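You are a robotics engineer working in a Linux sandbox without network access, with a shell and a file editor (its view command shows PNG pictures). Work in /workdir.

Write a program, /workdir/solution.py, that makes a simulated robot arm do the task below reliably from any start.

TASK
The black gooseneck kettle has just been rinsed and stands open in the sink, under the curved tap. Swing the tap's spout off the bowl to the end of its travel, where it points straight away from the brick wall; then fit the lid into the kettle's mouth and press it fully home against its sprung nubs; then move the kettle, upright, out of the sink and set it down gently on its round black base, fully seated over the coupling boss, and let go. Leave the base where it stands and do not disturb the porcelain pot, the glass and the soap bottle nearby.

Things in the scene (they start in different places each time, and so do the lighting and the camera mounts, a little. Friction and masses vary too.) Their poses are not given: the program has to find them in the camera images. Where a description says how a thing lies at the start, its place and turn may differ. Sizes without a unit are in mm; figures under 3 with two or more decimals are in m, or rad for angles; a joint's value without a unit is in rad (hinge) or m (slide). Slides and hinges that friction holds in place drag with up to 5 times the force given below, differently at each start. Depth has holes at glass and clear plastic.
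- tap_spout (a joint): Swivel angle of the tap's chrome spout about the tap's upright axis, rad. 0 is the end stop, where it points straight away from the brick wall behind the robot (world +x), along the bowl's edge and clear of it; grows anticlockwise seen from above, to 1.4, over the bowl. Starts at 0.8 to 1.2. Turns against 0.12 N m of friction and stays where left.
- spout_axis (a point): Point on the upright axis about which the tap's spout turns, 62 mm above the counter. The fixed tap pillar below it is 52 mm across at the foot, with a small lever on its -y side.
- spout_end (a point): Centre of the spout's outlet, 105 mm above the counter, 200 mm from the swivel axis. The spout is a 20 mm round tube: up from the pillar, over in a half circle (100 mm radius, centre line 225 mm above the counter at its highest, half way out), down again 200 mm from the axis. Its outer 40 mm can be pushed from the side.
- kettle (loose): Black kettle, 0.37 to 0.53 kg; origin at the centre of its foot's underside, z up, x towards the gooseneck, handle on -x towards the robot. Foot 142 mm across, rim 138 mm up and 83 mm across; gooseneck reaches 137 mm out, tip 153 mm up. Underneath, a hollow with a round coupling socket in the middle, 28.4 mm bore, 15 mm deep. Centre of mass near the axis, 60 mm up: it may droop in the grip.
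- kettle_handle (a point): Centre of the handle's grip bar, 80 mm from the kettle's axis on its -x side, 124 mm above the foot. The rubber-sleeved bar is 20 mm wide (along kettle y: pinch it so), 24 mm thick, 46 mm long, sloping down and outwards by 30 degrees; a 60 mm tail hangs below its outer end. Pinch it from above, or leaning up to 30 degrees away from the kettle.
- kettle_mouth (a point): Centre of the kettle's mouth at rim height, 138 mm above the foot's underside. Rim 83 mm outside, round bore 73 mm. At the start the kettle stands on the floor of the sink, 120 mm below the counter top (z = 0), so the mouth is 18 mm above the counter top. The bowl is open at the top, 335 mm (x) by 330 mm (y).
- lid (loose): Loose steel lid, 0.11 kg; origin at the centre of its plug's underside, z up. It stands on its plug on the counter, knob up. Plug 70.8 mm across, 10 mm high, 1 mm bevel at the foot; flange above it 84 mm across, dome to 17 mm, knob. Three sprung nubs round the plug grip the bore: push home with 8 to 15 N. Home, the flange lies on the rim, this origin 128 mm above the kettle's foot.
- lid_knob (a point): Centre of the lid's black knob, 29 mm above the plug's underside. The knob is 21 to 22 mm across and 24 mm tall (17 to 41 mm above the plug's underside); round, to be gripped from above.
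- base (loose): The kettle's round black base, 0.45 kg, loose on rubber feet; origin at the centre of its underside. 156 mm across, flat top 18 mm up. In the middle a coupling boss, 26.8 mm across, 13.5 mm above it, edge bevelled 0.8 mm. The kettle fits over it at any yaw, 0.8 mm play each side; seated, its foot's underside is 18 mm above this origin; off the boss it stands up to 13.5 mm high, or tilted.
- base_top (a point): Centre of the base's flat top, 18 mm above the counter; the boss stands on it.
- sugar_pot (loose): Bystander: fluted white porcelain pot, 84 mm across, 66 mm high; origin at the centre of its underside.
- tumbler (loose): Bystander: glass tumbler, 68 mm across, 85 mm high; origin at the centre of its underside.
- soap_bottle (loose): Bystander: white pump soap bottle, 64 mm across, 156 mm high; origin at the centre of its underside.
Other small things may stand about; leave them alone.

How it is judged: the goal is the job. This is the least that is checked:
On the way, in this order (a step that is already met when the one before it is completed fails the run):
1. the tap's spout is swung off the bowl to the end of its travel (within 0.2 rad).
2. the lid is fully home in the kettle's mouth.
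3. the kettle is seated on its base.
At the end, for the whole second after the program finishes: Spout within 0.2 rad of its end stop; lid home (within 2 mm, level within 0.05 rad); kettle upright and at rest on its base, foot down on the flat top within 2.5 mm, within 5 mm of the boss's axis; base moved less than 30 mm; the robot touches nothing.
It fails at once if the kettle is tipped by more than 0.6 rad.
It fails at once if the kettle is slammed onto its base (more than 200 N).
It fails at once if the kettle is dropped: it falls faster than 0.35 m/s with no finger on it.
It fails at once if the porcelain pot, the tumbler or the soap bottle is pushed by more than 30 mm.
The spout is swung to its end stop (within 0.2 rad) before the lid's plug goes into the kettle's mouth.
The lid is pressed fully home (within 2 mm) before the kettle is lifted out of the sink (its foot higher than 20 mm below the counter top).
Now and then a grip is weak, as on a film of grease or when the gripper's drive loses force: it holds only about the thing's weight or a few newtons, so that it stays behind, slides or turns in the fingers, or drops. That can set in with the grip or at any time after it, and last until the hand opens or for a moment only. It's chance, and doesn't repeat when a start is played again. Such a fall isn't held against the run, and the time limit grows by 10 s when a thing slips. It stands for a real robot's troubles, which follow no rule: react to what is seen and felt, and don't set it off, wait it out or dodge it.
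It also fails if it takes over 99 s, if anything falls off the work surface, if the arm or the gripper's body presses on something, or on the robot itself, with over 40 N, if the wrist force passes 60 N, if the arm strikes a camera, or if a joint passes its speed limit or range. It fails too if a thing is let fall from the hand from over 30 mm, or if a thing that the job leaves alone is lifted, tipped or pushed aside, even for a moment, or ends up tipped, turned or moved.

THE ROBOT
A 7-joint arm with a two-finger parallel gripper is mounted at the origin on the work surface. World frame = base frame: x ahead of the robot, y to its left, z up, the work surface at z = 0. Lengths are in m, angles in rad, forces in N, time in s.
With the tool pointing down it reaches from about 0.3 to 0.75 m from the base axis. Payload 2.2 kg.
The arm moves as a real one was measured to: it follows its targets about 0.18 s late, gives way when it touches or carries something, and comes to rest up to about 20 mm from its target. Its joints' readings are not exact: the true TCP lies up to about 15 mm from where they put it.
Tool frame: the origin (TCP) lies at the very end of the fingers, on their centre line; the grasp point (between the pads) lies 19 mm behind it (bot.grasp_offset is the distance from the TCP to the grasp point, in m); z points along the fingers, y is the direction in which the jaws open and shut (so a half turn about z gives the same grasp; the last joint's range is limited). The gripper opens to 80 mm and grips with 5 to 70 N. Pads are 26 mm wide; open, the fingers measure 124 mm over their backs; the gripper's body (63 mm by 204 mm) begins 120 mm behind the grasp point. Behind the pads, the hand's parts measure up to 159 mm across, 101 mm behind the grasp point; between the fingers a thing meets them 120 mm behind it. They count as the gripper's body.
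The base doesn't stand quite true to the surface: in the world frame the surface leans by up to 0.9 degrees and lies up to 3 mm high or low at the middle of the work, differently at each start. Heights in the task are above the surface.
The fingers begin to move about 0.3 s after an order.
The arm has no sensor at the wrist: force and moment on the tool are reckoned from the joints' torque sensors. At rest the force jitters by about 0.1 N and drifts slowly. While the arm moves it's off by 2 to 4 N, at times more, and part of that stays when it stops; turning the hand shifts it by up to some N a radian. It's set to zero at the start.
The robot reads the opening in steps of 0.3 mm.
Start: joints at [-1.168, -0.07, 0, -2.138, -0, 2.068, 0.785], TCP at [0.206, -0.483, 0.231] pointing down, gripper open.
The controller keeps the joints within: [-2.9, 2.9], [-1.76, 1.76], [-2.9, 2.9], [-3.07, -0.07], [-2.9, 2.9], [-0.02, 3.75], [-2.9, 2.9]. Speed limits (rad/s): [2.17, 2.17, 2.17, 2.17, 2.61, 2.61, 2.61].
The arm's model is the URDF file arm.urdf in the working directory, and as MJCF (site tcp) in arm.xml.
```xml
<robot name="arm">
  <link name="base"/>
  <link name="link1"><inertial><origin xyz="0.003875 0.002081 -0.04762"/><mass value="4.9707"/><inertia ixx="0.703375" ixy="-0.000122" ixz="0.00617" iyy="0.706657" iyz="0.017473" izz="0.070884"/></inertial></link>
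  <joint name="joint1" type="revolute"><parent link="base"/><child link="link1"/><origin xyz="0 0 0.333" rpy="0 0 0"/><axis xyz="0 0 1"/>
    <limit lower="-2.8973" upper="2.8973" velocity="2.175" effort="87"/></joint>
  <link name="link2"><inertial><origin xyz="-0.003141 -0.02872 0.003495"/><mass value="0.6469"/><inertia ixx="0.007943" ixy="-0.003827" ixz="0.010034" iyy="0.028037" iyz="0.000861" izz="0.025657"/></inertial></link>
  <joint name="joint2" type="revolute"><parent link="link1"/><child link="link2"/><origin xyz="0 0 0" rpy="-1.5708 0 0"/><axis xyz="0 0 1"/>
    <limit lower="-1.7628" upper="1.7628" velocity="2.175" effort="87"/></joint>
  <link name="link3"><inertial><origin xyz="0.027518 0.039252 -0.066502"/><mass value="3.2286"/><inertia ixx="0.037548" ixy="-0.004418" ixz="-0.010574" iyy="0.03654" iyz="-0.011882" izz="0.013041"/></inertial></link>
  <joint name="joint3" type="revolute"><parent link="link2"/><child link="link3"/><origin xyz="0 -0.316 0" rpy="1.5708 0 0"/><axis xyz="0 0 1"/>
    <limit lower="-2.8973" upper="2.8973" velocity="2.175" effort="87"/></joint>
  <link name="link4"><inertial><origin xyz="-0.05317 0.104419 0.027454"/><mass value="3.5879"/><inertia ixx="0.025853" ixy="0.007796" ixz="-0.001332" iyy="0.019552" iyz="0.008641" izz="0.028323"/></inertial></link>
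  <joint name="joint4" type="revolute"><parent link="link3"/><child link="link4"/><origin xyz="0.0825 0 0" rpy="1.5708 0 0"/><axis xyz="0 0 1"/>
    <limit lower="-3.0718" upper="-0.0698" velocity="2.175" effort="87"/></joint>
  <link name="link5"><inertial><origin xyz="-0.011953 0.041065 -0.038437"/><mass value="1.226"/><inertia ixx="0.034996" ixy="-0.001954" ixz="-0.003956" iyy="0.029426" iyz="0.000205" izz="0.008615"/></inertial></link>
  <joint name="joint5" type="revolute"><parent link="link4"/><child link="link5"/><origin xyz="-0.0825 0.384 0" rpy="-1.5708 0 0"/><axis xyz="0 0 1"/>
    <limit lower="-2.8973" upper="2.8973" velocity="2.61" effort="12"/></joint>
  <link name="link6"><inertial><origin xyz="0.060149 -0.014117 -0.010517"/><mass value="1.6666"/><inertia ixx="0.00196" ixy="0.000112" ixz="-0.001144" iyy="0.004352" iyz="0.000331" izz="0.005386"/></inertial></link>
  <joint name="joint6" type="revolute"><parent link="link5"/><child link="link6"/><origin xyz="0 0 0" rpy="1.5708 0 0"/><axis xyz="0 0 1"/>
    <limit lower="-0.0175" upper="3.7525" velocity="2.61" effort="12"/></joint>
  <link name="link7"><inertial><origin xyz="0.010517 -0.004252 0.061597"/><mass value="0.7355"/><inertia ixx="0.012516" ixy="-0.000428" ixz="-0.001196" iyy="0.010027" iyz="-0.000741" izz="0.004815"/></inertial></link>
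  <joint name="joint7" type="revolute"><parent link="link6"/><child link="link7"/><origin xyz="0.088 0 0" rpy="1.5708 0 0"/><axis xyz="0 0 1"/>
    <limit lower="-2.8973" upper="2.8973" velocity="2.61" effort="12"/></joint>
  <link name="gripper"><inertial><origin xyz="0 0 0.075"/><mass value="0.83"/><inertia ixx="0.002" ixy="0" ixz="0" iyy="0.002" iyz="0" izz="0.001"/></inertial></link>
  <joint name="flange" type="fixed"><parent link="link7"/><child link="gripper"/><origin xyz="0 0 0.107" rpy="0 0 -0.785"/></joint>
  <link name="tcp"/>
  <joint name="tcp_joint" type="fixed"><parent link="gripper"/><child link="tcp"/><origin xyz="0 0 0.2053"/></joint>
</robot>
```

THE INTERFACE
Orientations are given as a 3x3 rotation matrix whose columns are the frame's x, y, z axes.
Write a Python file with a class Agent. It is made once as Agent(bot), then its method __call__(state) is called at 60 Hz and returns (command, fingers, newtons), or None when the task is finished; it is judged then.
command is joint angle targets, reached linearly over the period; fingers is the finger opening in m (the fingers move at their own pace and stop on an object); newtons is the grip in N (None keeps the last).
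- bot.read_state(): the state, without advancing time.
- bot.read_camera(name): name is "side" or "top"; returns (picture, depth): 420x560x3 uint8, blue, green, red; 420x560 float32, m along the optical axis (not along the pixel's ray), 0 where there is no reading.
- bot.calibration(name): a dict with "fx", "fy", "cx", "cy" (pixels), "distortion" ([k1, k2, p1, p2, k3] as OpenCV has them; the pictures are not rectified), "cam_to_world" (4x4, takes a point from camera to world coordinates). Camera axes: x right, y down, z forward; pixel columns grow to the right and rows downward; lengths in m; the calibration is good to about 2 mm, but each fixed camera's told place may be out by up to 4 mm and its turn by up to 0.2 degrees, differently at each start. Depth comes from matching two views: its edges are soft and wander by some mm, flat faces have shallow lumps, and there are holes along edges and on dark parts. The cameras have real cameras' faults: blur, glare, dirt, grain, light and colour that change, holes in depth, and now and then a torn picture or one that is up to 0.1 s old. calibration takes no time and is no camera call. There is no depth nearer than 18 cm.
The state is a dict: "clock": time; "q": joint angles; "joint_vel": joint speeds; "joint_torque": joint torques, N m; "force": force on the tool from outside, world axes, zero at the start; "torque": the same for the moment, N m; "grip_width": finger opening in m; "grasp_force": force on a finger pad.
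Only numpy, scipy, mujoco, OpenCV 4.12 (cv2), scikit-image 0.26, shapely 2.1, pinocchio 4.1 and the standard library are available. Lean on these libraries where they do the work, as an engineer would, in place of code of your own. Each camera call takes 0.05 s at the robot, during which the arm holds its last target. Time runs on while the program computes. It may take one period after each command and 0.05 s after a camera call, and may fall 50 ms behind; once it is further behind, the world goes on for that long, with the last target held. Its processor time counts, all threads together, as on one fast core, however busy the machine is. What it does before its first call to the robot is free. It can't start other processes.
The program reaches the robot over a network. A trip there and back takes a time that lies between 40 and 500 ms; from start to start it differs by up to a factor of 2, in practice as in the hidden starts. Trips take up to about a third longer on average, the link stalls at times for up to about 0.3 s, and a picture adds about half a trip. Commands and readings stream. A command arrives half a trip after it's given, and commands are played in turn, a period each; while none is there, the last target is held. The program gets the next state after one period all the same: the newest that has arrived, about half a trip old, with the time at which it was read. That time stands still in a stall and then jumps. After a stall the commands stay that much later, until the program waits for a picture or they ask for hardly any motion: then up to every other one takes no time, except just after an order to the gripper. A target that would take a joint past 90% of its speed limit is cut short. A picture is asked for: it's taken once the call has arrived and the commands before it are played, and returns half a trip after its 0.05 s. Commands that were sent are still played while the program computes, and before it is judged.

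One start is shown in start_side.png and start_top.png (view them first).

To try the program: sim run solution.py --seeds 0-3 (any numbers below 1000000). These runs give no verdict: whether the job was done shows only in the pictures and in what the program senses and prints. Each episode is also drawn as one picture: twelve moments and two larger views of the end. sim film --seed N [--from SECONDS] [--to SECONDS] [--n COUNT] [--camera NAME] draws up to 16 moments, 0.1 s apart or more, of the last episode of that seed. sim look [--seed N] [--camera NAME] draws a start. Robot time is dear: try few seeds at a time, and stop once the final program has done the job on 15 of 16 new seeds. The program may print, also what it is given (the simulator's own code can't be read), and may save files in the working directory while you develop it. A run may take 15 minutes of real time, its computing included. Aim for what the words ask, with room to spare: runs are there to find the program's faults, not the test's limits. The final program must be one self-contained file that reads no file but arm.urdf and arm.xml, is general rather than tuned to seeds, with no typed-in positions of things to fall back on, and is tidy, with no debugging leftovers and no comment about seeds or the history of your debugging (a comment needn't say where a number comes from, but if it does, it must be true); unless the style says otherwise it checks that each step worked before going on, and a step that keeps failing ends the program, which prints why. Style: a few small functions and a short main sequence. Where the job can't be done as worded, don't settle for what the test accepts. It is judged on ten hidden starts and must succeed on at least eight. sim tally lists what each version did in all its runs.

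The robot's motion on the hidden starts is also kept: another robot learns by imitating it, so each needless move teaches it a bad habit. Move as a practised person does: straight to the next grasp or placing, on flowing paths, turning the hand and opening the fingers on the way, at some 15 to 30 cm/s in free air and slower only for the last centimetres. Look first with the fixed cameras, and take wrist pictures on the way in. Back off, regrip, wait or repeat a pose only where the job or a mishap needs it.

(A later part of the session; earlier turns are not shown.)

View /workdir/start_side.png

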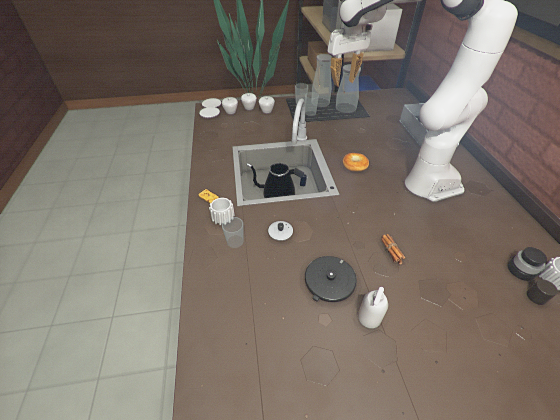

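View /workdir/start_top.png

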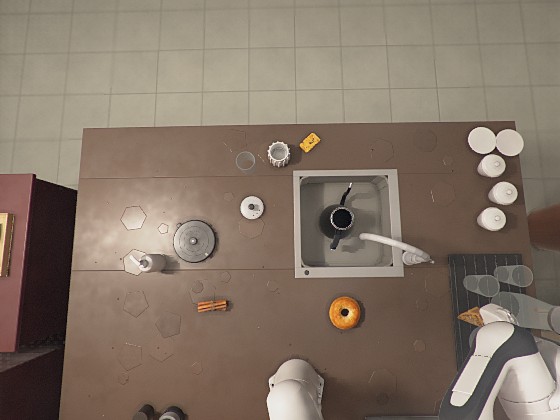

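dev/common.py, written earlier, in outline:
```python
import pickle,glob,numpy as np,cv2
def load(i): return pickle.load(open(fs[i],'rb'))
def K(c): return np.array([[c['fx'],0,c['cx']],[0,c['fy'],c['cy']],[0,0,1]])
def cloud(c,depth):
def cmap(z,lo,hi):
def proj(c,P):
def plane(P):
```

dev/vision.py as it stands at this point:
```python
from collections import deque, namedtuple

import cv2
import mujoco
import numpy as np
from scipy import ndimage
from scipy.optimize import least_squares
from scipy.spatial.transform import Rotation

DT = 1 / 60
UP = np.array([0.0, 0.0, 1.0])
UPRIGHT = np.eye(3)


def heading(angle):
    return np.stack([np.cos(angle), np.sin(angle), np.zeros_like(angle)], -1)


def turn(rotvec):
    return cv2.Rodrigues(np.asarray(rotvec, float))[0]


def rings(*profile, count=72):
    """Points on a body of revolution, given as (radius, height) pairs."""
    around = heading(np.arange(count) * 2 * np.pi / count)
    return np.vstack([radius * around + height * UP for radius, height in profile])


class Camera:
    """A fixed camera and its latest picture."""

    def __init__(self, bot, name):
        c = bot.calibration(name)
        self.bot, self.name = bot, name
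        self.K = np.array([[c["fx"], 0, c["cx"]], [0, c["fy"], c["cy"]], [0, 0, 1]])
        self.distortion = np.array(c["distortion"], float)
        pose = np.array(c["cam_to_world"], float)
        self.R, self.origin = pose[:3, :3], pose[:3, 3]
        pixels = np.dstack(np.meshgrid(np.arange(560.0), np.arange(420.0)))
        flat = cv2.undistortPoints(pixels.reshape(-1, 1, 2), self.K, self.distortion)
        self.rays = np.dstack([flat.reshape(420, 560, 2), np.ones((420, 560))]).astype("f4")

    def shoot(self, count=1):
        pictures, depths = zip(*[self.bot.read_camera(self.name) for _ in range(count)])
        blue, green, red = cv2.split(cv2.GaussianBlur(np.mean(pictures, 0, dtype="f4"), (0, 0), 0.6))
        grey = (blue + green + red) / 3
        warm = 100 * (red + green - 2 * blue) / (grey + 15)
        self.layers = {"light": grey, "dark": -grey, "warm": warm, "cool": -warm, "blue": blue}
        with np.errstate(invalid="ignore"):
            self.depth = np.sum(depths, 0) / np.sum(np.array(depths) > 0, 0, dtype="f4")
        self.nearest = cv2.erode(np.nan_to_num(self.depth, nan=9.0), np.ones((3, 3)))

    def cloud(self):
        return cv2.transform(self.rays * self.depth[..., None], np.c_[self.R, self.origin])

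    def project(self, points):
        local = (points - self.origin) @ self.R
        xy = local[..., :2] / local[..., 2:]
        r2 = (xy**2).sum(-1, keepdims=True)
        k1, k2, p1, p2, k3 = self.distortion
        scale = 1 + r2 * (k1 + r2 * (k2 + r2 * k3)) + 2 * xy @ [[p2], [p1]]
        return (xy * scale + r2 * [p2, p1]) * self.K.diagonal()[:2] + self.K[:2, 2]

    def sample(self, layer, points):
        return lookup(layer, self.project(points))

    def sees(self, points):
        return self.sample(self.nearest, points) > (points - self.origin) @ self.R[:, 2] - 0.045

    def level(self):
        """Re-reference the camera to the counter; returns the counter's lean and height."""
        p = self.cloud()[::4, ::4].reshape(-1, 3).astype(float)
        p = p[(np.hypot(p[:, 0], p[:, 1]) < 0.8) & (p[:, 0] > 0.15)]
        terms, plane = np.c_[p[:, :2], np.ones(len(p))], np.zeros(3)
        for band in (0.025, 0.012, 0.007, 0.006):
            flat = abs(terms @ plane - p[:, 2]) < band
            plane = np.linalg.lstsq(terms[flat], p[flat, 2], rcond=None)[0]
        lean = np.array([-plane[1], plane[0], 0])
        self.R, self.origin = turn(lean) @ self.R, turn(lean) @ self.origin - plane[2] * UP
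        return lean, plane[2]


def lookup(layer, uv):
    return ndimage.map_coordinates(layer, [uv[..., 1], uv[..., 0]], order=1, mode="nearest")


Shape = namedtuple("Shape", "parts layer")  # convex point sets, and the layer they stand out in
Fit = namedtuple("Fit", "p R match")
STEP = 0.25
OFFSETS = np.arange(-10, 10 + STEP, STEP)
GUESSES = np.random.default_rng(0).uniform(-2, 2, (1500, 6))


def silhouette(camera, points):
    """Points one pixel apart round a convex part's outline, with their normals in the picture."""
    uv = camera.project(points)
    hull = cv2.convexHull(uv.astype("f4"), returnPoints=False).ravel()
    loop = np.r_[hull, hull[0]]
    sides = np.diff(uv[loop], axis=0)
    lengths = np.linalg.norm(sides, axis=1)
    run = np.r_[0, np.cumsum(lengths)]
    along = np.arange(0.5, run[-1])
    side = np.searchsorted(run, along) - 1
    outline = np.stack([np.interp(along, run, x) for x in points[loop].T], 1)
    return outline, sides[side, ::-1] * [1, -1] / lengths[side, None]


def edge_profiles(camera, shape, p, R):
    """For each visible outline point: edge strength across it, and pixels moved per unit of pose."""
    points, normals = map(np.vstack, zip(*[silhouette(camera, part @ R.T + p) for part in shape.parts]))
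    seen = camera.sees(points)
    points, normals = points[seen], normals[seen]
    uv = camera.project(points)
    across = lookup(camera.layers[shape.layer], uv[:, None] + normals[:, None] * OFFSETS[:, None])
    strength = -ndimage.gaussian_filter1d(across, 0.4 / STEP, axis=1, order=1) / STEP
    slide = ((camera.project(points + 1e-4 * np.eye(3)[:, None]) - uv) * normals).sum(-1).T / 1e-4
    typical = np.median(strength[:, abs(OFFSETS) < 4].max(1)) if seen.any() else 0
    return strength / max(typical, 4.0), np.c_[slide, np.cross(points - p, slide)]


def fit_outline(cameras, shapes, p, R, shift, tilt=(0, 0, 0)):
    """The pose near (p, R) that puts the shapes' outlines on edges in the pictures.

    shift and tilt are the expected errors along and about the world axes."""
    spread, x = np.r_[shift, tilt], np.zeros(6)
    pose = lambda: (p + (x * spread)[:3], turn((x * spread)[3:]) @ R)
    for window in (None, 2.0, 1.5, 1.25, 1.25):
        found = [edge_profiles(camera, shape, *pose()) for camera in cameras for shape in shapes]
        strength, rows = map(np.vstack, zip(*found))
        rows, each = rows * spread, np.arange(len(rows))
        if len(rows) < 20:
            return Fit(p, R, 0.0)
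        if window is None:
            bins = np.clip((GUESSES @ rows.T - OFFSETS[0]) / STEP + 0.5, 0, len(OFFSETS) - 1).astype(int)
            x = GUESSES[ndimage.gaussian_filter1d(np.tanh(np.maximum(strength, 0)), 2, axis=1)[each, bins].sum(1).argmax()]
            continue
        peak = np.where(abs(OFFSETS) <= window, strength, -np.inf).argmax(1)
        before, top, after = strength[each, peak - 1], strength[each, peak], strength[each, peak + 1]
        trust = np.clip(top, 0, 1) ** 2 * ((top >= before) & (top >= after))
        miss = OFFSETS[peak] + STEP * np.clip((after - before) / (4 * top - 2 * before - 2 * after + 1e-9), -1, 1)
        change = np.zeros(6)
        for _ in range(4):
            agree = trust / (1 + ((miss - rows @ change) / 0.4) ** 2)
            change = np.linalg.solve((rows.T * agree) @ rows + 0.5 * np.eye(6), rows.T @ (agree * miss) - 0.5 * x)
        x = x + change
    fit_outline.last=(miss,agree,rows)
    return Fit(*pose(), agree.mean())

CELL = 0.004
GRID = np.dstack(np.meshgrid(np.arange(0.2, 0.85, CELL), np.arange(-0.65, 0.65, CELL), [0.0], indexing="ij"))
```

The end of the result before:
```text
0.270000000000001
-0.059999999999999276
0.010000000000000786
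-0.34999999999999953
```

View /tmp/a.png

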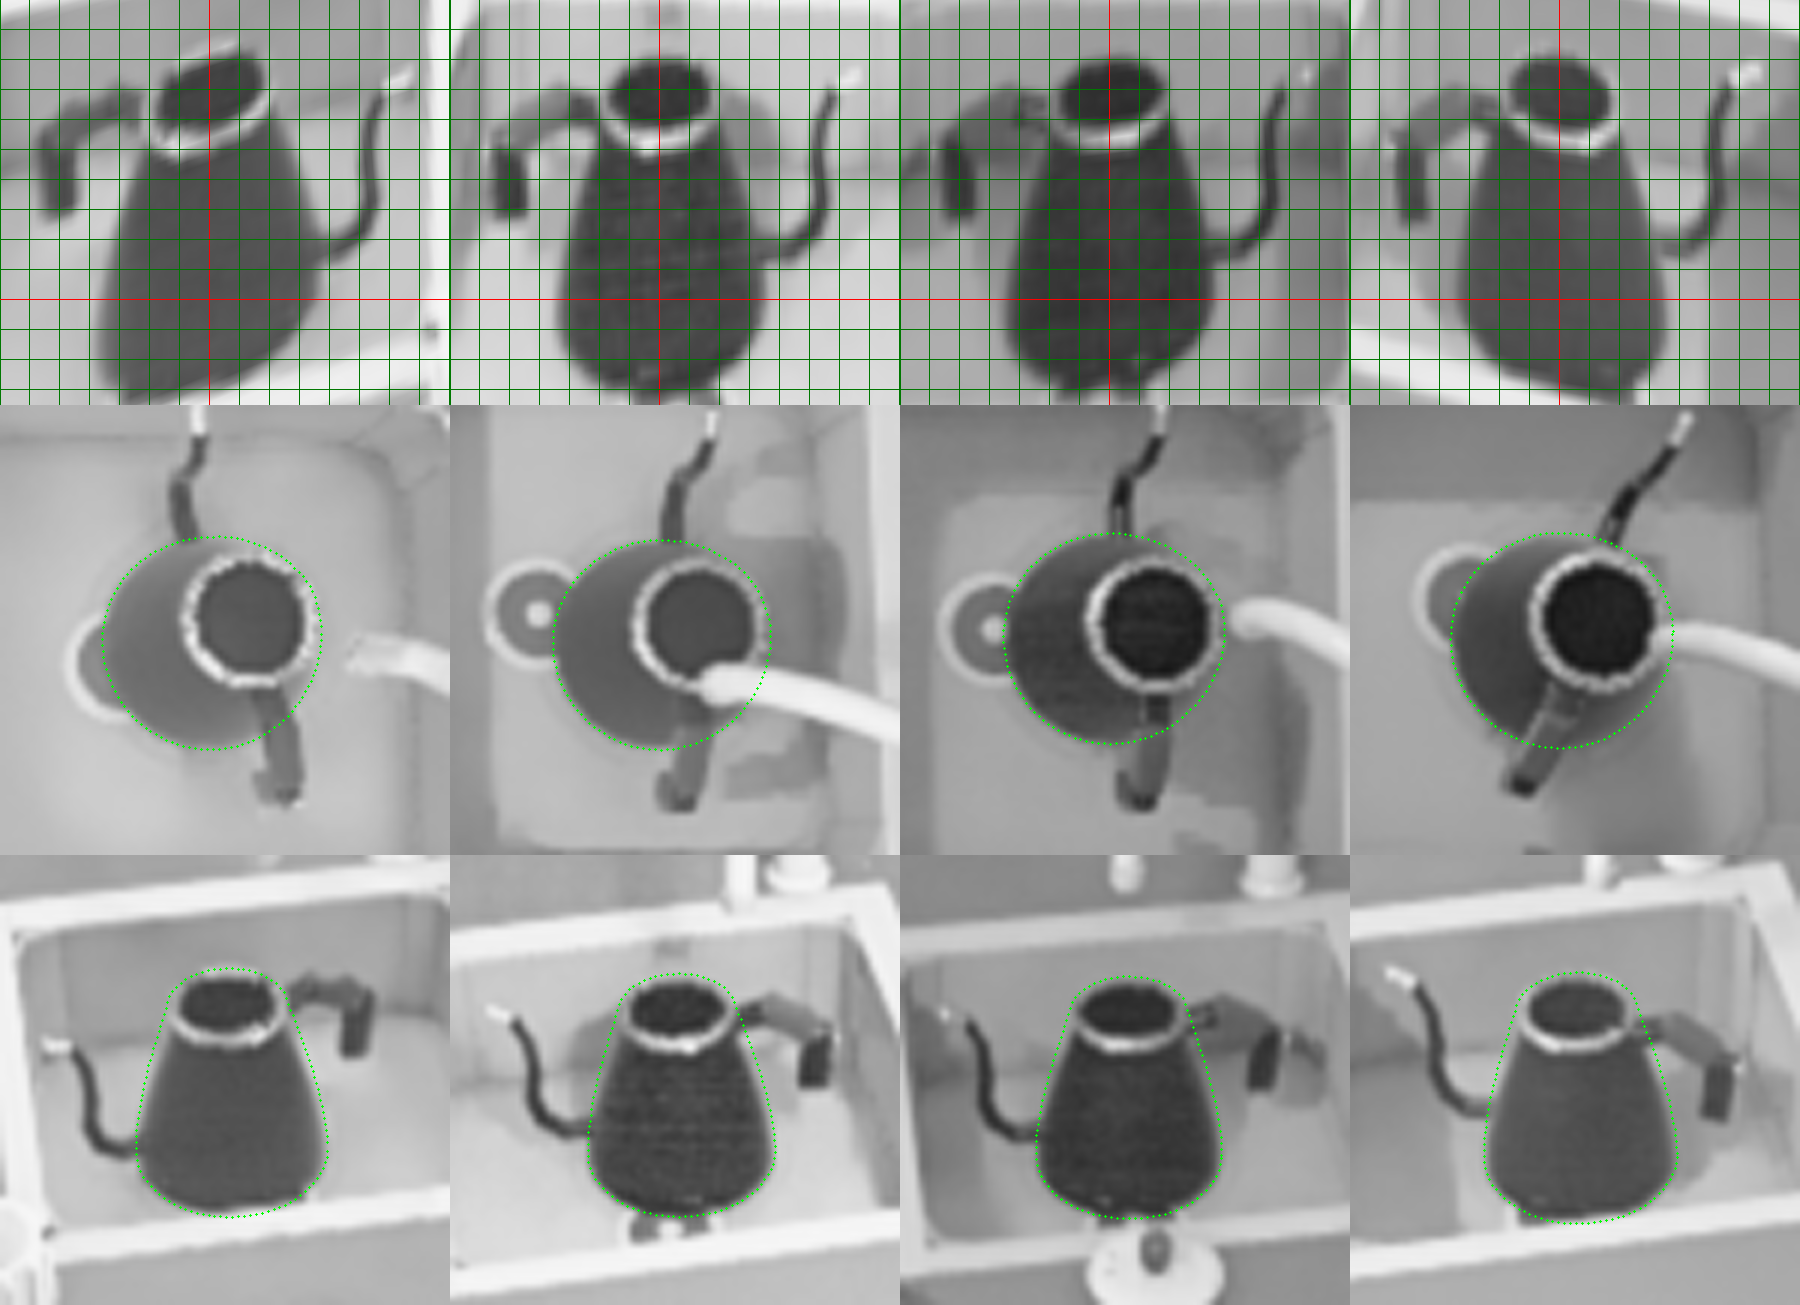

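```bash
cd /workdir; cat > solution.py <<'E'
"""Swing the tap's spout aside, press the lid into the kettle, set the kettle on its base.

All poses are in the counter's frame: the world frame, levelled so that the counter is z = 0.
Motions are generators that yield one robot command per control period.
"""
from collections import deque, namedtuple

import cv2
import mujoco
import numpy as np
from scipy import ndimage
from scipy.optimize import least_squares
from scipy.spatial.transform import Rotation

DT = 1 / 60
UP = np.array([0.0, 0.0, 1.0])
UPRIGHT = np.eye(3)
ATTEMPTS = 4

SINK_FLOOR = -0.120
RIM = 0.138         # above the kettle's foot
LID_HOME = 0.128    # the plug's underside above the kettle's foot
PLUG = 0.010
BASE_TOP = 0.018
BOSS = 0.0135
HANDLE = np.array([-0.080, 0.0, 0.124])
KETTLE_WEIGHT = 5.5
LEAN = 0.45         # the hand leans back, so that the top camera sees past it
AJAR = 0.05         # finger opening round the knob and the handle
FAST, CARRY, SLOW = 0.28, 0.22, 0.06


class Setback(Exception):
    """A step did not work."""


def require(condition, why):
    if not condition:
        raise Setback(why)


# ---------------------------------------------------------------- geometry

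def heading(angle):
    return np.stack([np.cos(angle), np.sin(angle), np.zeros_like(angle)], -1)


def turn(rotvec):
    return cv2.Rodrigues(np.asarray(rotvec, float))[0]


def rotvec(R):
    return Rotation.from_matrix(R).as_rotvec()


def hand(yaw, lean=0.0):
    """Tool pointing down, jaws across the heading `yaw`, wrist leaning back from it."""
    return turn(yaw * UP) @ turn([0, -lean, 0]) @ np.diag([1.0, -1.0, -1.0])


def rings(*profile, count=72):
    """Points on a body of revolution, given as (radius, height) pairs."""
    around = heading(np.arange(count) * 2 * np.pi / count)
    return np.vstack([radius * around + height * UP for radius, height in profile])


def polyline(*corners, count=24):
    """Points along a line in the xz plane, given as (x, z) corners."""
    at = np.linspace(0, len(corners) - 1, count)
    x, z = [np.interp(at, np.arange(len(corners)), c) for c in zip(*corners)]
    return np.c_[x, 0 * x, z]


Shape = namedtuple("Shape", "parts layer")  # convex point sets, and the layer they stand out in
Fit = namedtuple("Fit", "p R match")
LID = Shape([rings((0.042, 0.010), (0.042, 0.012))], "blue")
BORE = Shape([rings((0.034, 0.0))], "dark")
BASE = Shape([rings((0.077, 0.004), (0.077, 0.016))], "cool")
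BODY = Shape([rings((0.070, 0.002), (0.0695, 0.010), (0.040, 0.134)) - LID_HOME * UP], "dark")
GOOSENECK = polyline((0.078, 0.034), (0.092, 0.036), (0.103, 0.046), (0.107, 0.065),
                     (0.107, 0.090), (0.109, 0.115), (0.115, 0.136))
HANDLE_LINE = polyline((-0.060, 0.135), (-0.098, 0.113), (-0.100, 0.065))
SPOUT = polyline((0, 0), (0, 0.06), *[(0.1 - 0.1 * np.cos(a), 0.125 + 0.1 * np.sin(a))
                                      for a in np.linspace(0, np.pi, 9)], (0.2, 0.105), count=60)


def fingers(opening):
    """The two orange wedges, in the tool frame."""
    section = [(0, 0), (0.002, 0), (0.027, -0.07), (0, -0.07)]
    return Shape([np.array([(x, side * (opening / 2 + y), z) for x in (-0.013, 0.013) for y, z in section])
                  for side in (-1, 1)], "warm")


def hand_clearance(p, R, points):
    """Least distance from the points to the fingers, the gripper's body and the wrist."""
    local = (points - p) @ R
    boxes = [(0.06, (0.013, 0.065, 0.06)), (0.17, (0.032, 0.102, 0.05)), (0.29, (0.055, 0.055, 0.07))]
    return min(np.linalg.norm(np.maximum(abs(local + back * UP) - half, 0), axis=1).min(initial=1.0)
               for back, half in boxes)


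# ---------------------------------------------------------------- cameras

def lookup(layer, uv, order=1):
    return ndimage.map_coordinates(layer, [uv[..., 1], uv[..., 0]], order=order, mode="nearest")


class Camera:
    """A fixed camera and its latest picture."""

    def __init__(self, bot, name):
        c = bot.calibration(name)
        self.bot, self.name = bot, name
        self.K = np.array([[c["fx"], 0, c["cx"]], [0, c["fy"], c["cy"]], [0, 0, 1]])
        self.distortion = np.array(c["distortion"], float)
        pose = np.array(c["cam_to_world"], float)
        self.R, self.origin = pose[:3, :3], pose[:3, 3]
        pixels = np.dstack(np.meshgrid(np.arange(560.0), np.arange(420.0)))
        flat = cv2.undistortPoints(pixels.reshape(-1, 1, 2), self.K, self.distortion)
        self.rays = np.dstack([flat.reshape(420, 560, 2), np.ones((420, 560))]).astype("f4")

    def shoot(self, count=1):
        pictures, depths = zip(*[self.bot.read_camera(self.name) for _ in range(count)])
        blue, green, red = cv2.split(cv2.GaussianBlur(np.mean(pictures, 0, dtype="f4"), (0, 0), 0.6))
        grey = (blue + green + red) / 3
        warm = 100 * (red + green - 2 * blue) / (grey + 15)
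        self.layers = {"light": grey, "dark": -grey, "warm": warm, "cool": -warm, "blue": blue}
        with np.errstate(invalid="ignore"):
            self.depth = np.sum(depths, 0) / np.sum(np.array(depths) > 0, 0, dtype="f4")
        self.nearest = cv2.erode(np.nan_to_num(self.depth, nan=9.0), np.ones((3, 3)))

    def cloud(self):
        return cv2.transform(self.rays * self.depth[..., None], np.c_[self.R, self.origin])

    def project(self, points):
        local = (points - self.origin) @ self.R
        xy = local[..., :2] / local[..., 2:]
        r2 = (xy**2).sum(-1, keepdims=True)
        k1, k2, p1, p2, k3 = self.distortion
        scale = 1 + r2 * (k1 + r2 * (k2 + r2 * k3)) + 2 * xy @ [[p2], [p1]]
        return (xy * scale + r2 * [p2, p1]) * self.K.diagonal()[:2] + self.K[:2, 2]

    def sample(self, layer, points):
        return lookup(layer, self.project(points))

    def brightness(self, points):
        return np.log(self.sample(self.layers["light"], points) + 10)

    def sees(self, points):
        return self.sample(self.nearest, points) > (points - self.origin) @ self.R[:, 2] - 0.045

    def level(self):
        """Refer the camera to the counter; returns the turn and the drop that this took."""
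        p = self.cloud()[::4, ::4].reshape(-1, 3).astype(float)
        p = p[(np.hypot(p[:, 0], p[:, 1]) < 0.8) & (p[:, 0] > 0.15)]
        terms, plane = np.c_[p[:, :2], np.ones(len(p))], np.zeros(3)
        for band in (0.025, 0.012, 0.007, 0.006):
            flat = abs(terms @ plane - p[:, 2]) < band
            plane = np.linalg.lstsq(terms[flat], p[flat, 2], rcond=None)[0]
        lean = np.array([-plane[1], plane[0], 0])
        self.R, self.origin = turn(lean) @ self.R, turn(lean) @ self.origin - plane[2] * UP
        return np.r_[lean, plane[2]]


# ---------------------------------------------------------------- fitting outlines

STEP = 0.25
ACROSS = np.arange(-10, 10 + STEP, STEP)  # pixels, along an outline's normal
GUESSES = np.random.default_rng(0).uniform(-2, 2, (1500, 6))


def silhouette(camera, points):
    """Points one pixel apart round a convex part's outline, with their normals in the picture."""
    uv = camera.project(points)
    hull = cv2.convexHull(uv.astype("f4"), returnPoints=False).ravel()
    loop = np.r_[hull, hull[0]]
    sides = np.diff(uv[loop], axis=0)
    lengths = np.linalg.norm(sides, axis=1)
    run = np.r_[0, np.cumsum(lengths)]
    along = np.arange(0.5, run[-1])
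    side = np.searchsorted(run, along) - 1
    outline = np.stack([np.interp(along, run, x) for x in points[loop].T], 1)
    return outline, sides[side, ::-1] * [1, -1] / lengths[side, None]


def edge_profiles(camera, shape, p, R):
    """For each visible outline point: edge strength across it, and pixels moved per unit of pose."""
    points, normals = map(np.vstack, zip(*[silhouette(camera, part @ R.T + p) for part in shape.parts]))
    seen = camera.sees(points)
    points, normals = points[seen], normals[seen]
    uv = camera.project(points)
    values = lookup(camera.layers[shape.layer], uv[:, None] + normals[:, None] * ACROSS[:, None])
    strength = -ndimage.gaussian_filter1d(values, 0.4 / STEP, axis=1, order=1) / STEP
    typical = np.median(strength[:, abs(ACROSS) < 4].max(1)) if seen.any() else 0
    slide = ((camera.project(points + 1e-4 * np.eye(3)[:, None]) - uv) * normals).sum(-1).T / 1e-4
    return strength / max(typical, 4.0), np.c_[slide, np.cross(points - p, slide)]


def best_guess(strength, rows):
    """The one of GUESSES that lands the outline on the most edges."""
    votes = ndimage.gaussian_filter1d(np.tanh(np.maximum(strength, 0)), 0.5 / STEP, axis=1)
    bins = np.clip((GUESSES @ rows.T - ACROSS[0]) / STEP + 0.5, 0, len(ACROSS) - 1).astype(int)
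    return GUESSES[votes[np.arange(len(rows)), bins].sum(1).argmax()]


def nearest_edges(strength, window):
    """Each point's distance to the best edge within the window, and how far to trust that edge."""
    peak = np.where(abs(ACROSS) <= window, strength, -np.inf).argmax(1)
    before, top, after = [strength[np.arange(len(peak)), peak + k] for k in (-1, 0, 1)]
    between = np.clip((after - before) / (4 * top - 2 * before - 2 * after + 1e-9), -1, 1)
    return ACROSS[peak] + STEP * between, np.clip(top, 0, 1) ** 2 * (top >= np.maximum(before, after))


def fit_outline(cameras, shapes, p, R, shift, tilt=(0, 0, 0)):
    """The pose near (p, R) that puts the shapes' outlines on edges in the pictures.

    shift and tilt are the errors to expect, along and about the counter's axes."""
    spread, x = np.r_[shift, tilt], np.zeros(6)

    def pose():
        return p + (x * spread)[:3], turn((x * spread)[3:]) @ R

    for window in (None, 2.0, 1.5, 1.25, 1.25):
        found = [edge_profiles(camera, shape, *pose()) for camera in cameras for shape in shapes]
        strength, rows = map(np.vstack, zip(*found))
        rows = rows * spread
        if len(rows) < 20:
            return Fit(p, R, 0.0)
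        if window is None:
            x = best_guess(strength, rows)
            continue
        miss, trust = nearest_edges(strength, window)
        change = np.zeros(6)
        for _ in range(4):
            weight = trust / (1 + ((miss - rows @ change) / 0.4) ** 2)
            change = np.linalg.solve((rows.T * weight) @ rows + np.eye(6) / 2, rows.T @ (weight * miss) - x / 2)
        x = x + change
    return Fit(*pose(), weight.mean())


# ---------------------------------------------------------------- finding things

CELL = 0.004
GRID = np.dstack(np.meshgrid(np.arange(0.2, 0.85, CELL), np.arange(-0.65, 0.65, CELL), [0.0], indexing="ij"))
LID_RELIEF = [0, 0.008, 0.014, 0.038, 0.046, 0.056], [0.035, 0.035, 0.017, 0.012, 0, 0]
BASE_RELIEF = [0, 0.012, 0.016, 0.074, 0.082, 0.096], [0.03, 0.03, 0.018, 0.018, 0, 0]


def find_disc(cameras, relief, floor=0.0):
    """Where on a floor the depth best shows a round relief (radii, heights), and the rms misfit."""
    cells = round(relief[0][-1] / CELL)
    radius = CELL * np.hypot(*np.mgrid[-cells:cells + 1, -cells:cells + 1])
    model, mask = np.interp(radius, *relief), radius <= relief[0][-1]
    mask, cost = mask / mask.sum(), 0
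    for camera in cameras:
        height = camera.sample(camera.cloud()[..., 2], GRID + (floor + 0.016) * UP) - floor
        height = np.clip(np.nan_to_num(height), -0.003, 0.045)
        cost += cv2.filter2D(height**2, -1, mask) - 2 * cv2.filter2D(height, -1, mask * model) + (mask * model**2).sum()
    return GRID.reshape(-1, 3)[cost.argmin()] + floor * UP, np.sqrt(cost.min() / len(cameras))


def find_bowl(top):
    height = top.sample(top.cloud()[..., 2], GRID)
    sunk = ndimage.binary_closing((height < -0.03) & (height > SINK_FLOOR - 0.03), iterations=2)
    labels, count = ndimage.label(ndimage.binary_opening(sunk, iterations=3))
    require(count, "the sink is not to be seen")
    cells = GRID[labels == np.bincount(labels[labels > 0]).argmax()]
    return (cells.min(0) + cells.max(0)) / 2


def spout_gaps(points, axis, angle):
    offset = points - axis
    along, across, above = offset @ heading(angle), offset @ heading(angle + np.pi / 2), offset[:, 2] - 0.125
    return np.hypot(np.hypot(along - 0.1, np.maximum(above, 0)) - 0.1, across) - 0.008


def tall_points(cameras, centre, reach):
    points = np.vstack([camera.cloud().reshape(-1, 3) for camera in cameras])
    points = points[(points[:, 2] > 0.11) & (points[:, 2] < 0.25)].astype(float)
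    return points[(abs(points - centre)[:, :2] < reach).all(1)]


def find_tap(cameras, bowl):
    """The foot of the spout's axis, and the spout's angle."""
    points = tall_points(cameras, bowl, (0.2, 0.28))
    require((points[:, 2] > 0.2).sum() > 20, "the tap is not to be seen")
    guess = np.median(points[points[:, 2] > 0.2], 0) - 0.1 * heading(1.0)
    fit = least_squares(lambda x: spout_gaps(points, np.r_[x[:2], 0], x[2]), [*guess[:2], 1.0],
                        loss="cauchy", f_scale=0.004, x_scale=[1, 1, 10])
    return np.r_[fit.x[:2], 0], fit.x[2]


def spout_angle(cameras, axis):
    points = tall_points(cameras, axis, 0.22)
    points = points[np.linalg.norm((points - axis)[:, :2], axis=1) > 0.06]
    angles = np.arange(-0.1, 1.45, 0.02)
    support = [np.exp(-(spout_gaps(points, axis, angle) / 0.006) ** 2).sum() for angle in angles]
    require(max(support) > 20, "the spout is not to be seen")
    return angles[np.argmax(support)]


def find_mouth(cameras, bowl):
    """The open kettle's mouth: a bright ring round a dark hole."""
    places = GRID[(abs(GRID - bowl) < 0.11).all(-1)] + (SINK_FLOOR + RIM) * UP
    score = 0
    for camera in cameras:
        ring, hole = [camera.brightness(places[:, None] + rings((r, 0), count=24)) for r in (0.039, 0.026)]
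        score += np.minimum(ring - hole.mean(1, keepdims=True), 1).mean(1) - hole.mean(1)
    return places[score.argmax()]


def find_pin(camera, near):
    """The bright pin in the middle of the boss."""
    span = np.arange(-0.010, 0.010, 0.0002)
    places = near + np.dstack(np.meshgrid(span, span, [BASE_TOP + BOSS])).reshape(-1, 3)
    grey = camera.layers["light"]
    spot = cv2.GaussianBlur(grey, (0, 0), 0.5) - cv2.GaussianBlur(grey, (0, 0), 2.5)
    return places[lookup(spot, camera.project(places), order=3).argmax()]


def kettle_yaw(cameras, foot, yaws):
    """The yaw at which the gooseneck and the handle lie on dark lines."""
    turns, score = Rotation.from_rotvec(np.outer(yaws, UP)).as_matrix(), 0
    for camera in cameras:
        for line, beside in ((GOOSENECK, 0.010), (HANDLE_LINE, 0.017)):
            points = foot + line @ turns.transpose(0, 2, 1)
            aside = np.cross(np.gradient(points, axis=1), points - camera.origin)
            aside *= beside / np.linalg.norm(aside, axis=2, keepdims=True)
            flanks = (camera.brightness(points + aside) + camera.brightness(points - aside)) / 2
            score += (np.clip(flanks - camera.brightness(points), -0.6, 0.6) * camera.sees(points)).mean(1)
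    return yaws[ndimage.gaussian_filter1d(score, 2).argmax()]


def find_bystanders(top, bowl):
    """Points on what stands on the counter; glass shows as a hole in the depth."""
    cloud = top.cloud()[::2, ::2].reshape(-1, 3).astype(float)
    holes = cv2.morphologyEx(np.isnan(top.depth).astype("f4"), cv2.MORPH_OPEN, np.ones((4, 4)))
    glass = GRID[top.sample(holes, GRID + 0.045 * UP) > 0.5] + 0.085 * UP
    points = np.vstack([cloud[(cloud[:, 2] > 0.045) & (cloud[:, 2] < 0.2)], glass])
    reach = np.hypot(points[:, 0], points[:, 1])
    return points[(reach > 0.2) & (reach < 0.9) & (abs(points - bowl)[:, :2] > 0.18).any(1)]


class Scene:
    """What the two cameras know. The top camera sets the frame; the side camera is tied to it."""

    def __init__(self, bot):
        self.cameras = self.top, self.side = Camera(bot, "top"), Camera(bot, "side")

    def survey(self):
        for camera in self.cameras:
            camera.shoot(2)
        self.levelling = np.mean([camera.level() for camera in self.cameras], 0)
        self.side_origin, self.landmarks = self.side.origin, []
        self.bowl = find_bowl(self.top)
        self.tap, self.spout = find_tap(self.cameras, self.bowl)
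        self.bystanders = find_bystanders(self.top, self.bowl)
        base, lid = [find_disc(self.cameras, relief)[0] for relief in (BASE_RELIEF, LID_RELIEF)]
        self.lid = self.landmark([self.place(c, LID, lid, "lid") for c in self.cameras])
        mouth = find_mouth(self.cameras, self.bowl)
        self.foot = self.landmark([self.place(c, BORE, mouth, "kettle") for c in self.cameras]) - RIM * UP
        self.boss = self.landmark([find_pin(c, fit_outline([c], [BASE], base, UPRIGHT, [0.006, 0.006, 0]).p)
                                   for c in self.cameras])
        self.focus(self.foot)
        self.yaw = kettle_yaw(self.cameras, self.foot, np.arange(-1.2, 1.2, 0.01))

    def place(self, camera, shape, near, name):
        fit = fit_outline([camera], [shape], near, UPRIGHT, [0.007, 0.007, 0])
        require(fit.match > 0.3, f"the {name} is not to be seen")
        return fit.p

    def landmark(self, views):
        self.landmarks.append(views)
        return views[0]

    def focus(self, point):
        """Shift the side camera so that it agrees with the top one about the landmarks near a point."""
        top, side = np.array(self.landmarks).transpose(1, 0, 2)
        weights = 1 / (((top - point)[:, :2] ** 2).sum(1) + 0.07**2)
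        self.side.origin = self.side_origin + np.average(top - side, 0, weights)

    def look(self, point):
        self.focus(point)
        for camera in self.cameras:
            camera.shoot()

    def measure(self, shape, p, R, name, shift=0.006):
        fit = fit_outline(self.cameras, [shape], p, R, [shift] * 3)
        require(fit.match > 0.2, f"the {name} is not where it should be")
        return fit.p

    def measure_kettle(self, foot, R):
        """The foot and the orientation of the kettle with its lid on."""
        lid = self.measure(LID, foot + LID_HOME * R[:, 2], R, "kettle", 0.009)
        fit = fit_outline(self.cameras, [LID, BODY], lid, R, [0.001] * 3, [0.06, 0.06, 0])
        return fit.p - LID_HOME * fit.R[:, 2], fit.R


# ---------------------------------------------------------------- the arm

class Arm:
    """Cartesian motion of a soft arm, with its joint friction and its load fed forward."""

    JOINT_STIFFNESS = np.diag([50.0, 40, 35, 45, 45, 50, 12])
    TOOL_STIFFNESS = np.repeat([320.0, 19.0], 3)
    FRICTION = np.array([0.54, 1.26, 0.63, 1.17, 1.0, 1.04, 0.5])
    SAG = np.array([-0.2, -1.8, -0.1, 1.3, 0, 0, 0])
    IK_DAMPING = np.diag([1e-5, 1e-5, 1e-2, 1e-5, 1e-5, 1e-5, 1e-5])  # the elbow stays upright

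    def __init__(self):
        self.model = mujoco.MjModel.from_xml_path("arm.xml")
        self.data = mujoco.MjData(self.model)
        self.opening, self.grip, self.holding = 0.08, 40.0, None
        self.wrench = np.zeros(6)  # what the tool is to exert
        self.in_contact = False
        self.sliding, self.trim, self.lead = np.zeros((3, 7))
        self.state = None

    def start(self, levelling):
        lean, drop = levelling[:3], levelling[3]
        self.model.body_pos[1] = turn(lean) @ self.model.body_pos[1] - drop * UP
        self.model.body_quat[1] = Rotation.from_rotvec(lean).as_quat(scalar_first=True)
        self.q = np.array(self.state["q"])
        self.recent = deque([self.q] * 13, 13)

    def correct(self, error):
        """Take in that the hand was seen this far from where the joints put it."""
        self.model.body_pos[1] += error

    def kinematics(self, q):
        self.data.qpos[:] = q
        mujoco.mj_kinematics(self.model, self.data)
        mujoco.mj_comPos(self.model, self.data)
        J = np.zeros((6, 7))
        mujoco.mj_jacSite(self.model, self.data, J[:3], J[3:], 0)
        return self.data.site_xpos[0].copy(), self.data.site_xmat[0].reshape(3, 3).copy(), J

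    def goal(self):
        return self.kinematics(self.q)[:2]

    def pose(self):
        return self.kinematics(self.state["q"])[:2]

    def command(self, J):
        moved = self.q - self.recent[-1]
        self.recent.append(self.q)
        calm = np.exp(-abs(self.q - self.recent[0]).max() / 0.02) * (not self.in_contact)
        error = calm * (self.recent[0] - self.state["q"])
        self.trim = np.clip(self.trim + 2 * DT * error, -0.04, 0.04)
        wanted = moved + 2 * DT * error
        self.sliding += (np.sign(wanted) - self.sliding) * np.minimum(abs(wanted) / 0.002, 0.2)
        stiffness = self.JOINT_STIFFNESS + (J.T * self.TOOL_STIFFNESS) @ J
        torque = self.FRICTION * self.sliding + self.SAG + J.T @ self.wrench
        lead = np.linalg.solve(stiffness, torque) + self.trim + 0.4 * error + 0.09 * moved / DT
        self.lead += np.clip(lead - self.lead, -0.006, 0.006)
        return self.q + self.lead, self.opening, self.grip

    def step(self, p, R):
        for _ in range(2):
            here, facing, J = self.kinematics(self.q)
            miss = np.r_[p - here, rotvec(R @ facing.T)]
            self.q = self.q + np.linalg.solve(J.T @ J + self.IK_DAMPING, J.T @ miss)
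        yield self.command(J)
        if self.holding:
            require(self.state["grip_width"] > 0.012, f"the {self.holding} slipped out of the fingers")

    def wait(self, seconds, until=lambda: False):
        goal = self.goal()
        for _ in range(round(seconds / DT)):
            if until():
                return
            yield from self.step(*goal)

    def settle(self):
        yield from self.wait(0.15)
        yield from self.wait(0.8, until=lambda: abs(self.state["joint_vel"]).max() < 0.02)

    def move(self, *legs, R=None, turning=slice(None), blend=0.7):
        """Follow (point, speed) legs with the corners rounded, turning to R on some of them."""
        start, facing = self.goal()
        points = np.array([start, *[point for point, _ in legs]])
        spans = np.linalg.norm(np.diff(points, axis=0), axis=1) / [speed for _, speed in legs] + 1e-3
        swing, share = np.zeros(3) if R is None else rotvec(R @ facing.T), np.zeros(len(legs))
        share[turning] = spans[turning] / spans[turning].sum()
        times = np.r_[0, np.cumsum(np.maximum(spans, share * np.linalg.norm(swing) / 1.4))]
        ticks, window = np.arange(-blend, times[-1] + blend, DT), np.hanning(round(blend / DT))
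        path = [np.convolve(np.interp(ticks, times, x), window / window.sum(), "valid")
                for x in (*points.T, np.r_[0, np.cumsum(share)])]
        for *p, turned in zip(*path):
            yield from self.step(np.array(p), turn(swing * turned) @ facing)

    def exert(self, wrench, seconds):
        for self.wrench in np.linspace(self.wrench, wrench, round(seconds / DT)):
            yield from self.step(*self.goal())

    def grasp(self, name, newtons):
        self.opening, self.grip, self.in_contact = 0.0, newtons, True
        yield from self.wait(2.0, until=lambda: self.state["grasp_force"] > 0.7 * newtons)
        self.in_contact = False
        require(0.015 < self.state["grip_width"] < 0.028, f"the fingers missed the {name}")
        self.holding = name

    def release(self):
        self.opening, self.holding = AJAR, None
        yield from self.exert(np.zeros(6), 0.3)
        yield from self.wait(1.5, until=lambda: self.state["grip_width"] > 0.034)
        self.in_contact = False

    def lower_into(self, seat, slack):
        """Lower the tool to within `slack` of a seat, circling lightly on whatever stops it short."""
        (p, R), give, searched = self.goal(), 0.007, 0.0
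        self.in_contact, height = True, p[2]
        while (reached := self.pose()[0][2]) > seat[2] + slack:
            height = max(height - 0.016 * DT, reached - give)
            searched += DT * (height < reached - 0.9 * give)
            require(searched < 7, f"the {self.holding} would not go in")
            circle = 0.004 * np.sqrt(searched / 4) * heading(2 * np.pi * searched / 1.1)
            yield from self.step(np.r_[seat[:2], height] + circle, R)
        print('searched', searched)


# ---------------------------------------------------------------- the job

def correct_hand(arm, scene):
    p, R = arm.pose()
    arm.correct(scene.measure(fingers(arm.state["grip_width"]), p, R, "hand", 0.009) - p)


def knob_grip(lid):
    return lid + [0.004, 0, 0.025]


def above_lid(lid):
    return knob_grip(lid) - 0.045 * hand(0, LEAN)[:, 2]


def swing_spout(arm, scene):
    def on_arc(angle, height=0.135):
        return scene.tap + 0.19 * heading(angle) + height * UP

    arm.opening = 0.0
    approach = [(on_arc(scene.spout + 0.75, 0.18), FAST), (on_arc(scene.spout + 0.3), 0.2)]
    sweep = [(on_arc(angle), 0.15) for angle in np.linspace(scene.spout + 0.1, 0.25, 6)]
    yield from arm.move(*approach, *sweep, (on_arc(0.03), SLOW), R=hand(0.4), turning=slice(2), blend=0.6)
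    arm.in_contact = True
    yield from arm.wait(0.1)
    arm.in_contact, arm.opening = False, AJAR
    yield from arm.move((on_arc(0.35, 0.14), 0.2), (above_lid(scene.lid) + 0.05 * UP - [0, 0.05, 0], FAST),
                        (above_lid(scene.lid), 0.15), R=hand(0, LEAN), turning=slice(1, 2))
    yield from arm.settle()
    scene.look(scene.lid)
    scene.spout = spout_angle(scene.cameras, scene.tap)
    require(scene.spout < 0.1, "the spout is not at its end stop")


def handle_grip(scene, grasp_offset):
    """The pose for pinching the handle, leaning back as far as the tap leaves room for."""
    centre = scene.foot + turn(scene.yaw * UP) @ HANDLE
    tap = np.vstack([scene.tap + SPOUT - rise * UP for rise in np.arange(0, 0.2, 0.02)])
    options = [hand(scene.yaw, lean) for lean in np.linspace(LEAN, 0, 10)]
    poses = [(centre + grasp_offset * R[:, 2], R) for R in options]
    return max(poses, key=lambda pose: min(hand_clearance(*pose, tap), 0.04))


def fit_lid(arm, scene, grasp_offset):
    correct_hand(arm, scene)
    grip, home = knob_grip(scene.lid), scene.foot + LID_HOME * UP
    yield from arm.move((grip + 0.02 * UP - [0.005, 0, 0], 0.1), (grip, SLOW), blend=0.5)
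    yield from arm.grasp("lid", 40)
    held = arm.pose()[0] - scene.lid
    back = (scene.lid - home) * [1, 1, 0]
    back /= np.linalg.norm(back)
    hover = home + held + 0.03 * back + (PLUG + 0.018) * UP
    yield from arm.move((grip + 0.05 * UP, 0.15), (hover + 0.04 * back + 0.015 * UP, CARRY), (hover, 0.1))
    yield from arm.settle()
    scene.look(home)
    p = arm.pose()[0]
    lid = scene.measure(LID, p - held, UPRIGHT, "lid")
    print('lid err', 1e3 * (lid - p + held))
    arm.correct(lid + held - p)
    seat = home + held
    yield from arm.move((seat + (PLUG + 0.012) * UP, SLOW), (seat + (PLUG + 0.005) * UP, 0.03), blend=0.5)
    yield from arm.lower_into(seat, 0.007)
    yield from arm.exert(np.r_[-20 * UP, 0, 0, 0], 0.6)
    yield from arm.wait(0.4)
    print('pressed', 1e3 * (arm.pose()[0] - seat))
    yield from arm.release()
    p, R = handle_grip(scene, grasp_offset)
    yield from arm.move((seat - 0.035 * hand(0, LEAN)[:, 2], 0.1), (p - 0.06 * R[:, 2], 0.12), R=R, turning=slice(1, 2))
    yield from arm.settle()
    scene.look(home)
    lid = scene.measure(LID, home, UPRIGHT, "lid")
    print('lid home', 1e3 * (lid - home))
    require(lid[2] < home[2] + 0.003, "the lid is not home")
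    scene.foot = np.r_[lid[:2], SINK_FLOOR]


def parking_yaw(scene, grip, R):
    """The kettle's yaw on the base that keeps it and the hand clear of the bystanders."""
    def merit(yaw):
        spin = turn(yaw * UP)
        neck = scene.boss + np.outer([0.08, 0.11, 0.137], heading(yaw))
        gap = np.linalg.norm((scene.bystanders[:, None] - neck)[..., :2], axis=2).min(initial=1.0)
        room = hand_clearance(scene.boss - BOSS * UP + spin @ grip, spin @ R, scene.bystanders)
        return min(gap, room, 0.05) - 0.01 * abs(yaw - np.clip(scene.yaw, -0.1, 0.3))

    return max(np.arange(-0.7, 1.3, 0.05), key=merit)


def seat_kettle(arm, scene, grasp_offset):
    correct_hand(arm, scene)
    p, R = handle_grip(scene, grasp_offset)
    yield from arm.move((p - 0.035 * R[:, 2], 0.1), (p, SLOW), R=R, blend=0.5)
    yield from arm.grasp("kettle", 70)
    standing = turn(scene.yaw * UP)
    held, held_R = standing.T @ (arm.pose()[0] - scene.foot), standing.T @ R
    parked = turn(parking_yaw(scene, held, held_R) * UP)
    back = (scene.foot - scene.boss) * [1, 1, 0]
    back /= np.linalg.norm(back)
    hover = scene.boss + parked @ held + 0.025 * back + 0.025 * UP
    cruise = 0.11 + held[2]
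    yield from arm.exert(KETTLE_WEIGHT * np.r_[UP, np.cross(scene.foot - p, UP)], 0.2)
    yield from arm.move((p + 0.02 * UP, SLOW), (np.r_[p[:2], cruise], 0.18),
                        (np.r_[(hover + 0.05 * back)[:2], cruise], CARRY), (hover, 0.12),
                        R=parked @ held_R, turning=slice(2, 3), blend=0.8)
    yield from arm.settle()
    scene.look(scene.boss)
    p, R = arm.pose()
    expected = R @ held_R.T
    foot, tilted = scene.measure_kettle(p - expected @ held, expected)
    print('kettle err', 1e3 * (foot - p + expected @ held), rotvec(tilted @ expected.T))
    righting = turn(np.cross(tilted[:, 2], UP))
    seat = scene.boss - BOSS * UP + righting @ (p - foot)
    yield from arm.move((seat + (BOSS + 0.013) * UP, SLOW), (seat + (BOSS + 0.005) * UP, 0.03),
                        R=righting @ R, turning=slice(1), blend=0.6)
    yield from arm.lower_into(seat, 0.004)
    yield from arm.exert(np.zeros(6), 0.4)
    print('seated', 1e3 * (arm.pose()[0] - seat))
    yield from arm.release()
    p, R = arm.goal()
    yield from arm.move((p - 0.04 * R[:, 2], 0.1), (p - 0.09 * R[:, 2], 0.2))
    yield from arm.settle()
    scene.look(scene.boss)
    foot, tilted = scene.measure_kettle(scene.boss - BOSS * UP, parked)
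    print('final', 1e3 * (foot - scene.boss + BOSS * UP), tilted[:, 2])


class Agent:
    def __init__(self, bot):
        self.arm, self.scene, self.grasp_offset = Arm(), Scene(bot), bot.grasp_offset
        self.commands = self.job()

    def job(self):
        self.scene.survey()
        self.arm.start(self.scene.levelling)
        yield from swing_spout(self.arm, self.scene)
        yield from fit_lid(self.arm, self.scene, self.grasp_offset)
        yield from seat_kettle(self.arm, self.scene, self.grasp_offset)

    def __call__(self, state):
        self.arm.state = state
        try:
            return next(self.commands, None)
        except Setback as why:
            print(f"Stopped: {why}.")
            return None
E
cat > dev/wrap.py <<'E'

# ======== development logging
import pickle as _pk, time as _tm, os as _os, traceback as _tb
np.set_printoptions(precision=3,suppress=True,linewidth=160)
_Agent=Agent; _fits=[]; _fo=fit_outline; _lines=[]; _print=print; _now=[0]
def print(*a):
    s=f'[{_now[0]:.1f}] '+' '.join(str(np.round(x,3)) if isinstance(x,(float,np.ndarray)) else str(x) for x in a); _lines.append(s); _print(s)
class _Rec:
    def __init__(s,bot): s.bot=bot; s.pics=[]; s.grasp_offset=bot.grasp_offset
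    def calibration(s,n): return s.bot.calibration(n)
    def read_state(s): return s.bot.read_state()
    def read_camera(s,n):
        r=s.bot.read_camera(n); s.pics.append((n,s.bot.read_state(),r)); return r
class Agent(_Agent):
    def __init__(s,bot):
        global fit_outline
        s.rec=_Rec(bot); s.log=[]
        def fo(cameras,shapes,p,R,shift,tilt=(0,0,0)):
            f=_fo(cameras,shapes,p,R,shift,tilt)
            _fits.append(dict(n=len(s.rec.pics),t=_now[0],cams=[(c.name,c.R,c.origin) for c in cameras],shapes=[tuple(x) for x in shapes],p=p,R=R,shift=shift,tilt=tilt,fit=tuple(f))); return f
        fit_outline=fo
        super().__init__(s.rec)
    def __call__(s,st):
        _now[0]=st['clock']
        try: r=super().__call__(st)
        except Exception: _tb.print_exc(); print(_tb.format_exc()); r=None
        if r is None or st['clock']>97:
            name=f'{_tm.time():.0f}_{_os.getpid()}'; _print('log',name)
            _pk.dump(dict(log=s.log,pics=s.rec.pics,fits=_fits,lines=_lines,cal={n:s.rec.calibration(n) for n in('top','side')}),open(f'dev/data/r_{name}.pkl','wb')); return None
        s.log.append((st,s.arm.q,r,s.arm.model.body_pos[1].copy(),s.arm.model.body_quat[1].copy()))
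        return r
E
cat > dev/run.sh <<'E'
#!/bin/bash
cd /workdir; cat solution.py dev/wrap.py > dev/logged.py; sim run dev/logged.py --seeds $1 | tee -a dev/runs.txt
E
chmod +x dev/run.sh
cat > dev/t1.py <<'E'
from common import *
import sys,time; sys.path.insert(0,'.')
from solution import *
class Bot:
    grasp_offset=.0189
    def __init__(s,d): s.d=d; s.k={'top':0,'side':0}
    def calibration(s,n): return s.d['cal'][n]
    def read_camera(s,n): s.k[n]+=1; return s.d[n][(s.k[n]-1)%len(s.d[n])]
for i in range(len(fs)):
    s=Scene(Bot(load(i))); t=time.process_time(); s.survey(); t=time.process_time()-t
    p,R=handle_grip(s,.019); S=turn(s.yaw*UP)
    print(i,round(t,2),'yaw',round(s.yaw,2),'lean',round(np.arccos(-R[2,2]),2),'park',round(parking_yaw(s,S.T@(p-s.foot),S.T@R),2),round(s.spout,2),round(spout_angle(s.cameras,s.tap),2),len(s.bystanders),s.boss,s.foot)
E
python dev/t1.py
```

```text
0 1.12 yaw 0.06 lean 0.45 park 0.25 1.07 1.08 808 [0.4912 0.3879 0.0315] [ 0.534  -0.1948 -0.12  ]
1 0.72 yaw 0.24 lean 0.45 park 0.25 0.87 0.88 787 [0.421  0.3009 0.0315] [ 0.5812 -0.196  -0.12  ]
2 0.9 yaw -0.1 lean 0.45 park -0.1 1.16 1.16 876 [0.4755 0.3613 0.0315] [ 0.5536 -0.2305 -0.12  ]
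3 1.02 yaw -0.04 lean 0.45 park -0.05 0.78 0.78 954 [0.47   0.3113 0.0315] [ 0.5493 -0.2641 -0.12  ]
4 0.69 yaw 0.22 lean 0.45 park 0.2 0.97 0.98 704 [0.5383 0.3149 0.0315] [ 0.5454 -0.1983 -0.12  ]
5 0.71 yaw -0.27 lean 0.45 park -0.1 0.84 0.84 840 [0.5004 0.2826 0.0315] [ 0.529  -0.2115 -0.12  ]
6 0.81 yaw 0.12 lean 0.45 park 0.1 0.84 0.84 710 [0.5046 0.321  0.0315] [ 0.5522 -0.176  -0.12  ]
7 0.82 yaw -0.41 lean 0.45 park -0.1 1.03 1.04 873 [0.4587 0.3693 0.0315] [ 0.5455 -0.2044 -0.12  ]
8 0.83 yaw -0.06 lean 0.45 park -0.05 1.03 1.04 810 [0.3966 0.3873 0.0315] [ 0.567  -0.1504 -0.12  ]
9 0.74 yaw 0.27 lean 0.45 park 0.25 1.16 1.16 789 [0.4305 0.2911 0.0315] [ 0.5871 -0.201  -0.12  ]
10 0.7 yaw 0.13 lean 0.45 park 0.15 0.91 0.92 776 [0.6088 0.3347 0.0315] [ 0.5484 -0.2239 -0.12  ]
11 0.69 yaw 0.11 lean 0.45 park 0.2 0.96 0.98 905 [0.549  0.254  0.0315] [ 0.5315 -0.1923 -0.12  ]
12 0.72 yaw -0.37 lean 0.45 park -0.1 1.13 1.14 936 [0.4779 0.2847 0.0315] [ 0.516 -0.24  -0.12 ]
13 0.7 yaw 0.07 lean 0.45 park 0.4 1.18 1.18 942 [0.6267 0.2239 0.0315] [ 0.5579 -0.2227 -0.12  ]
```

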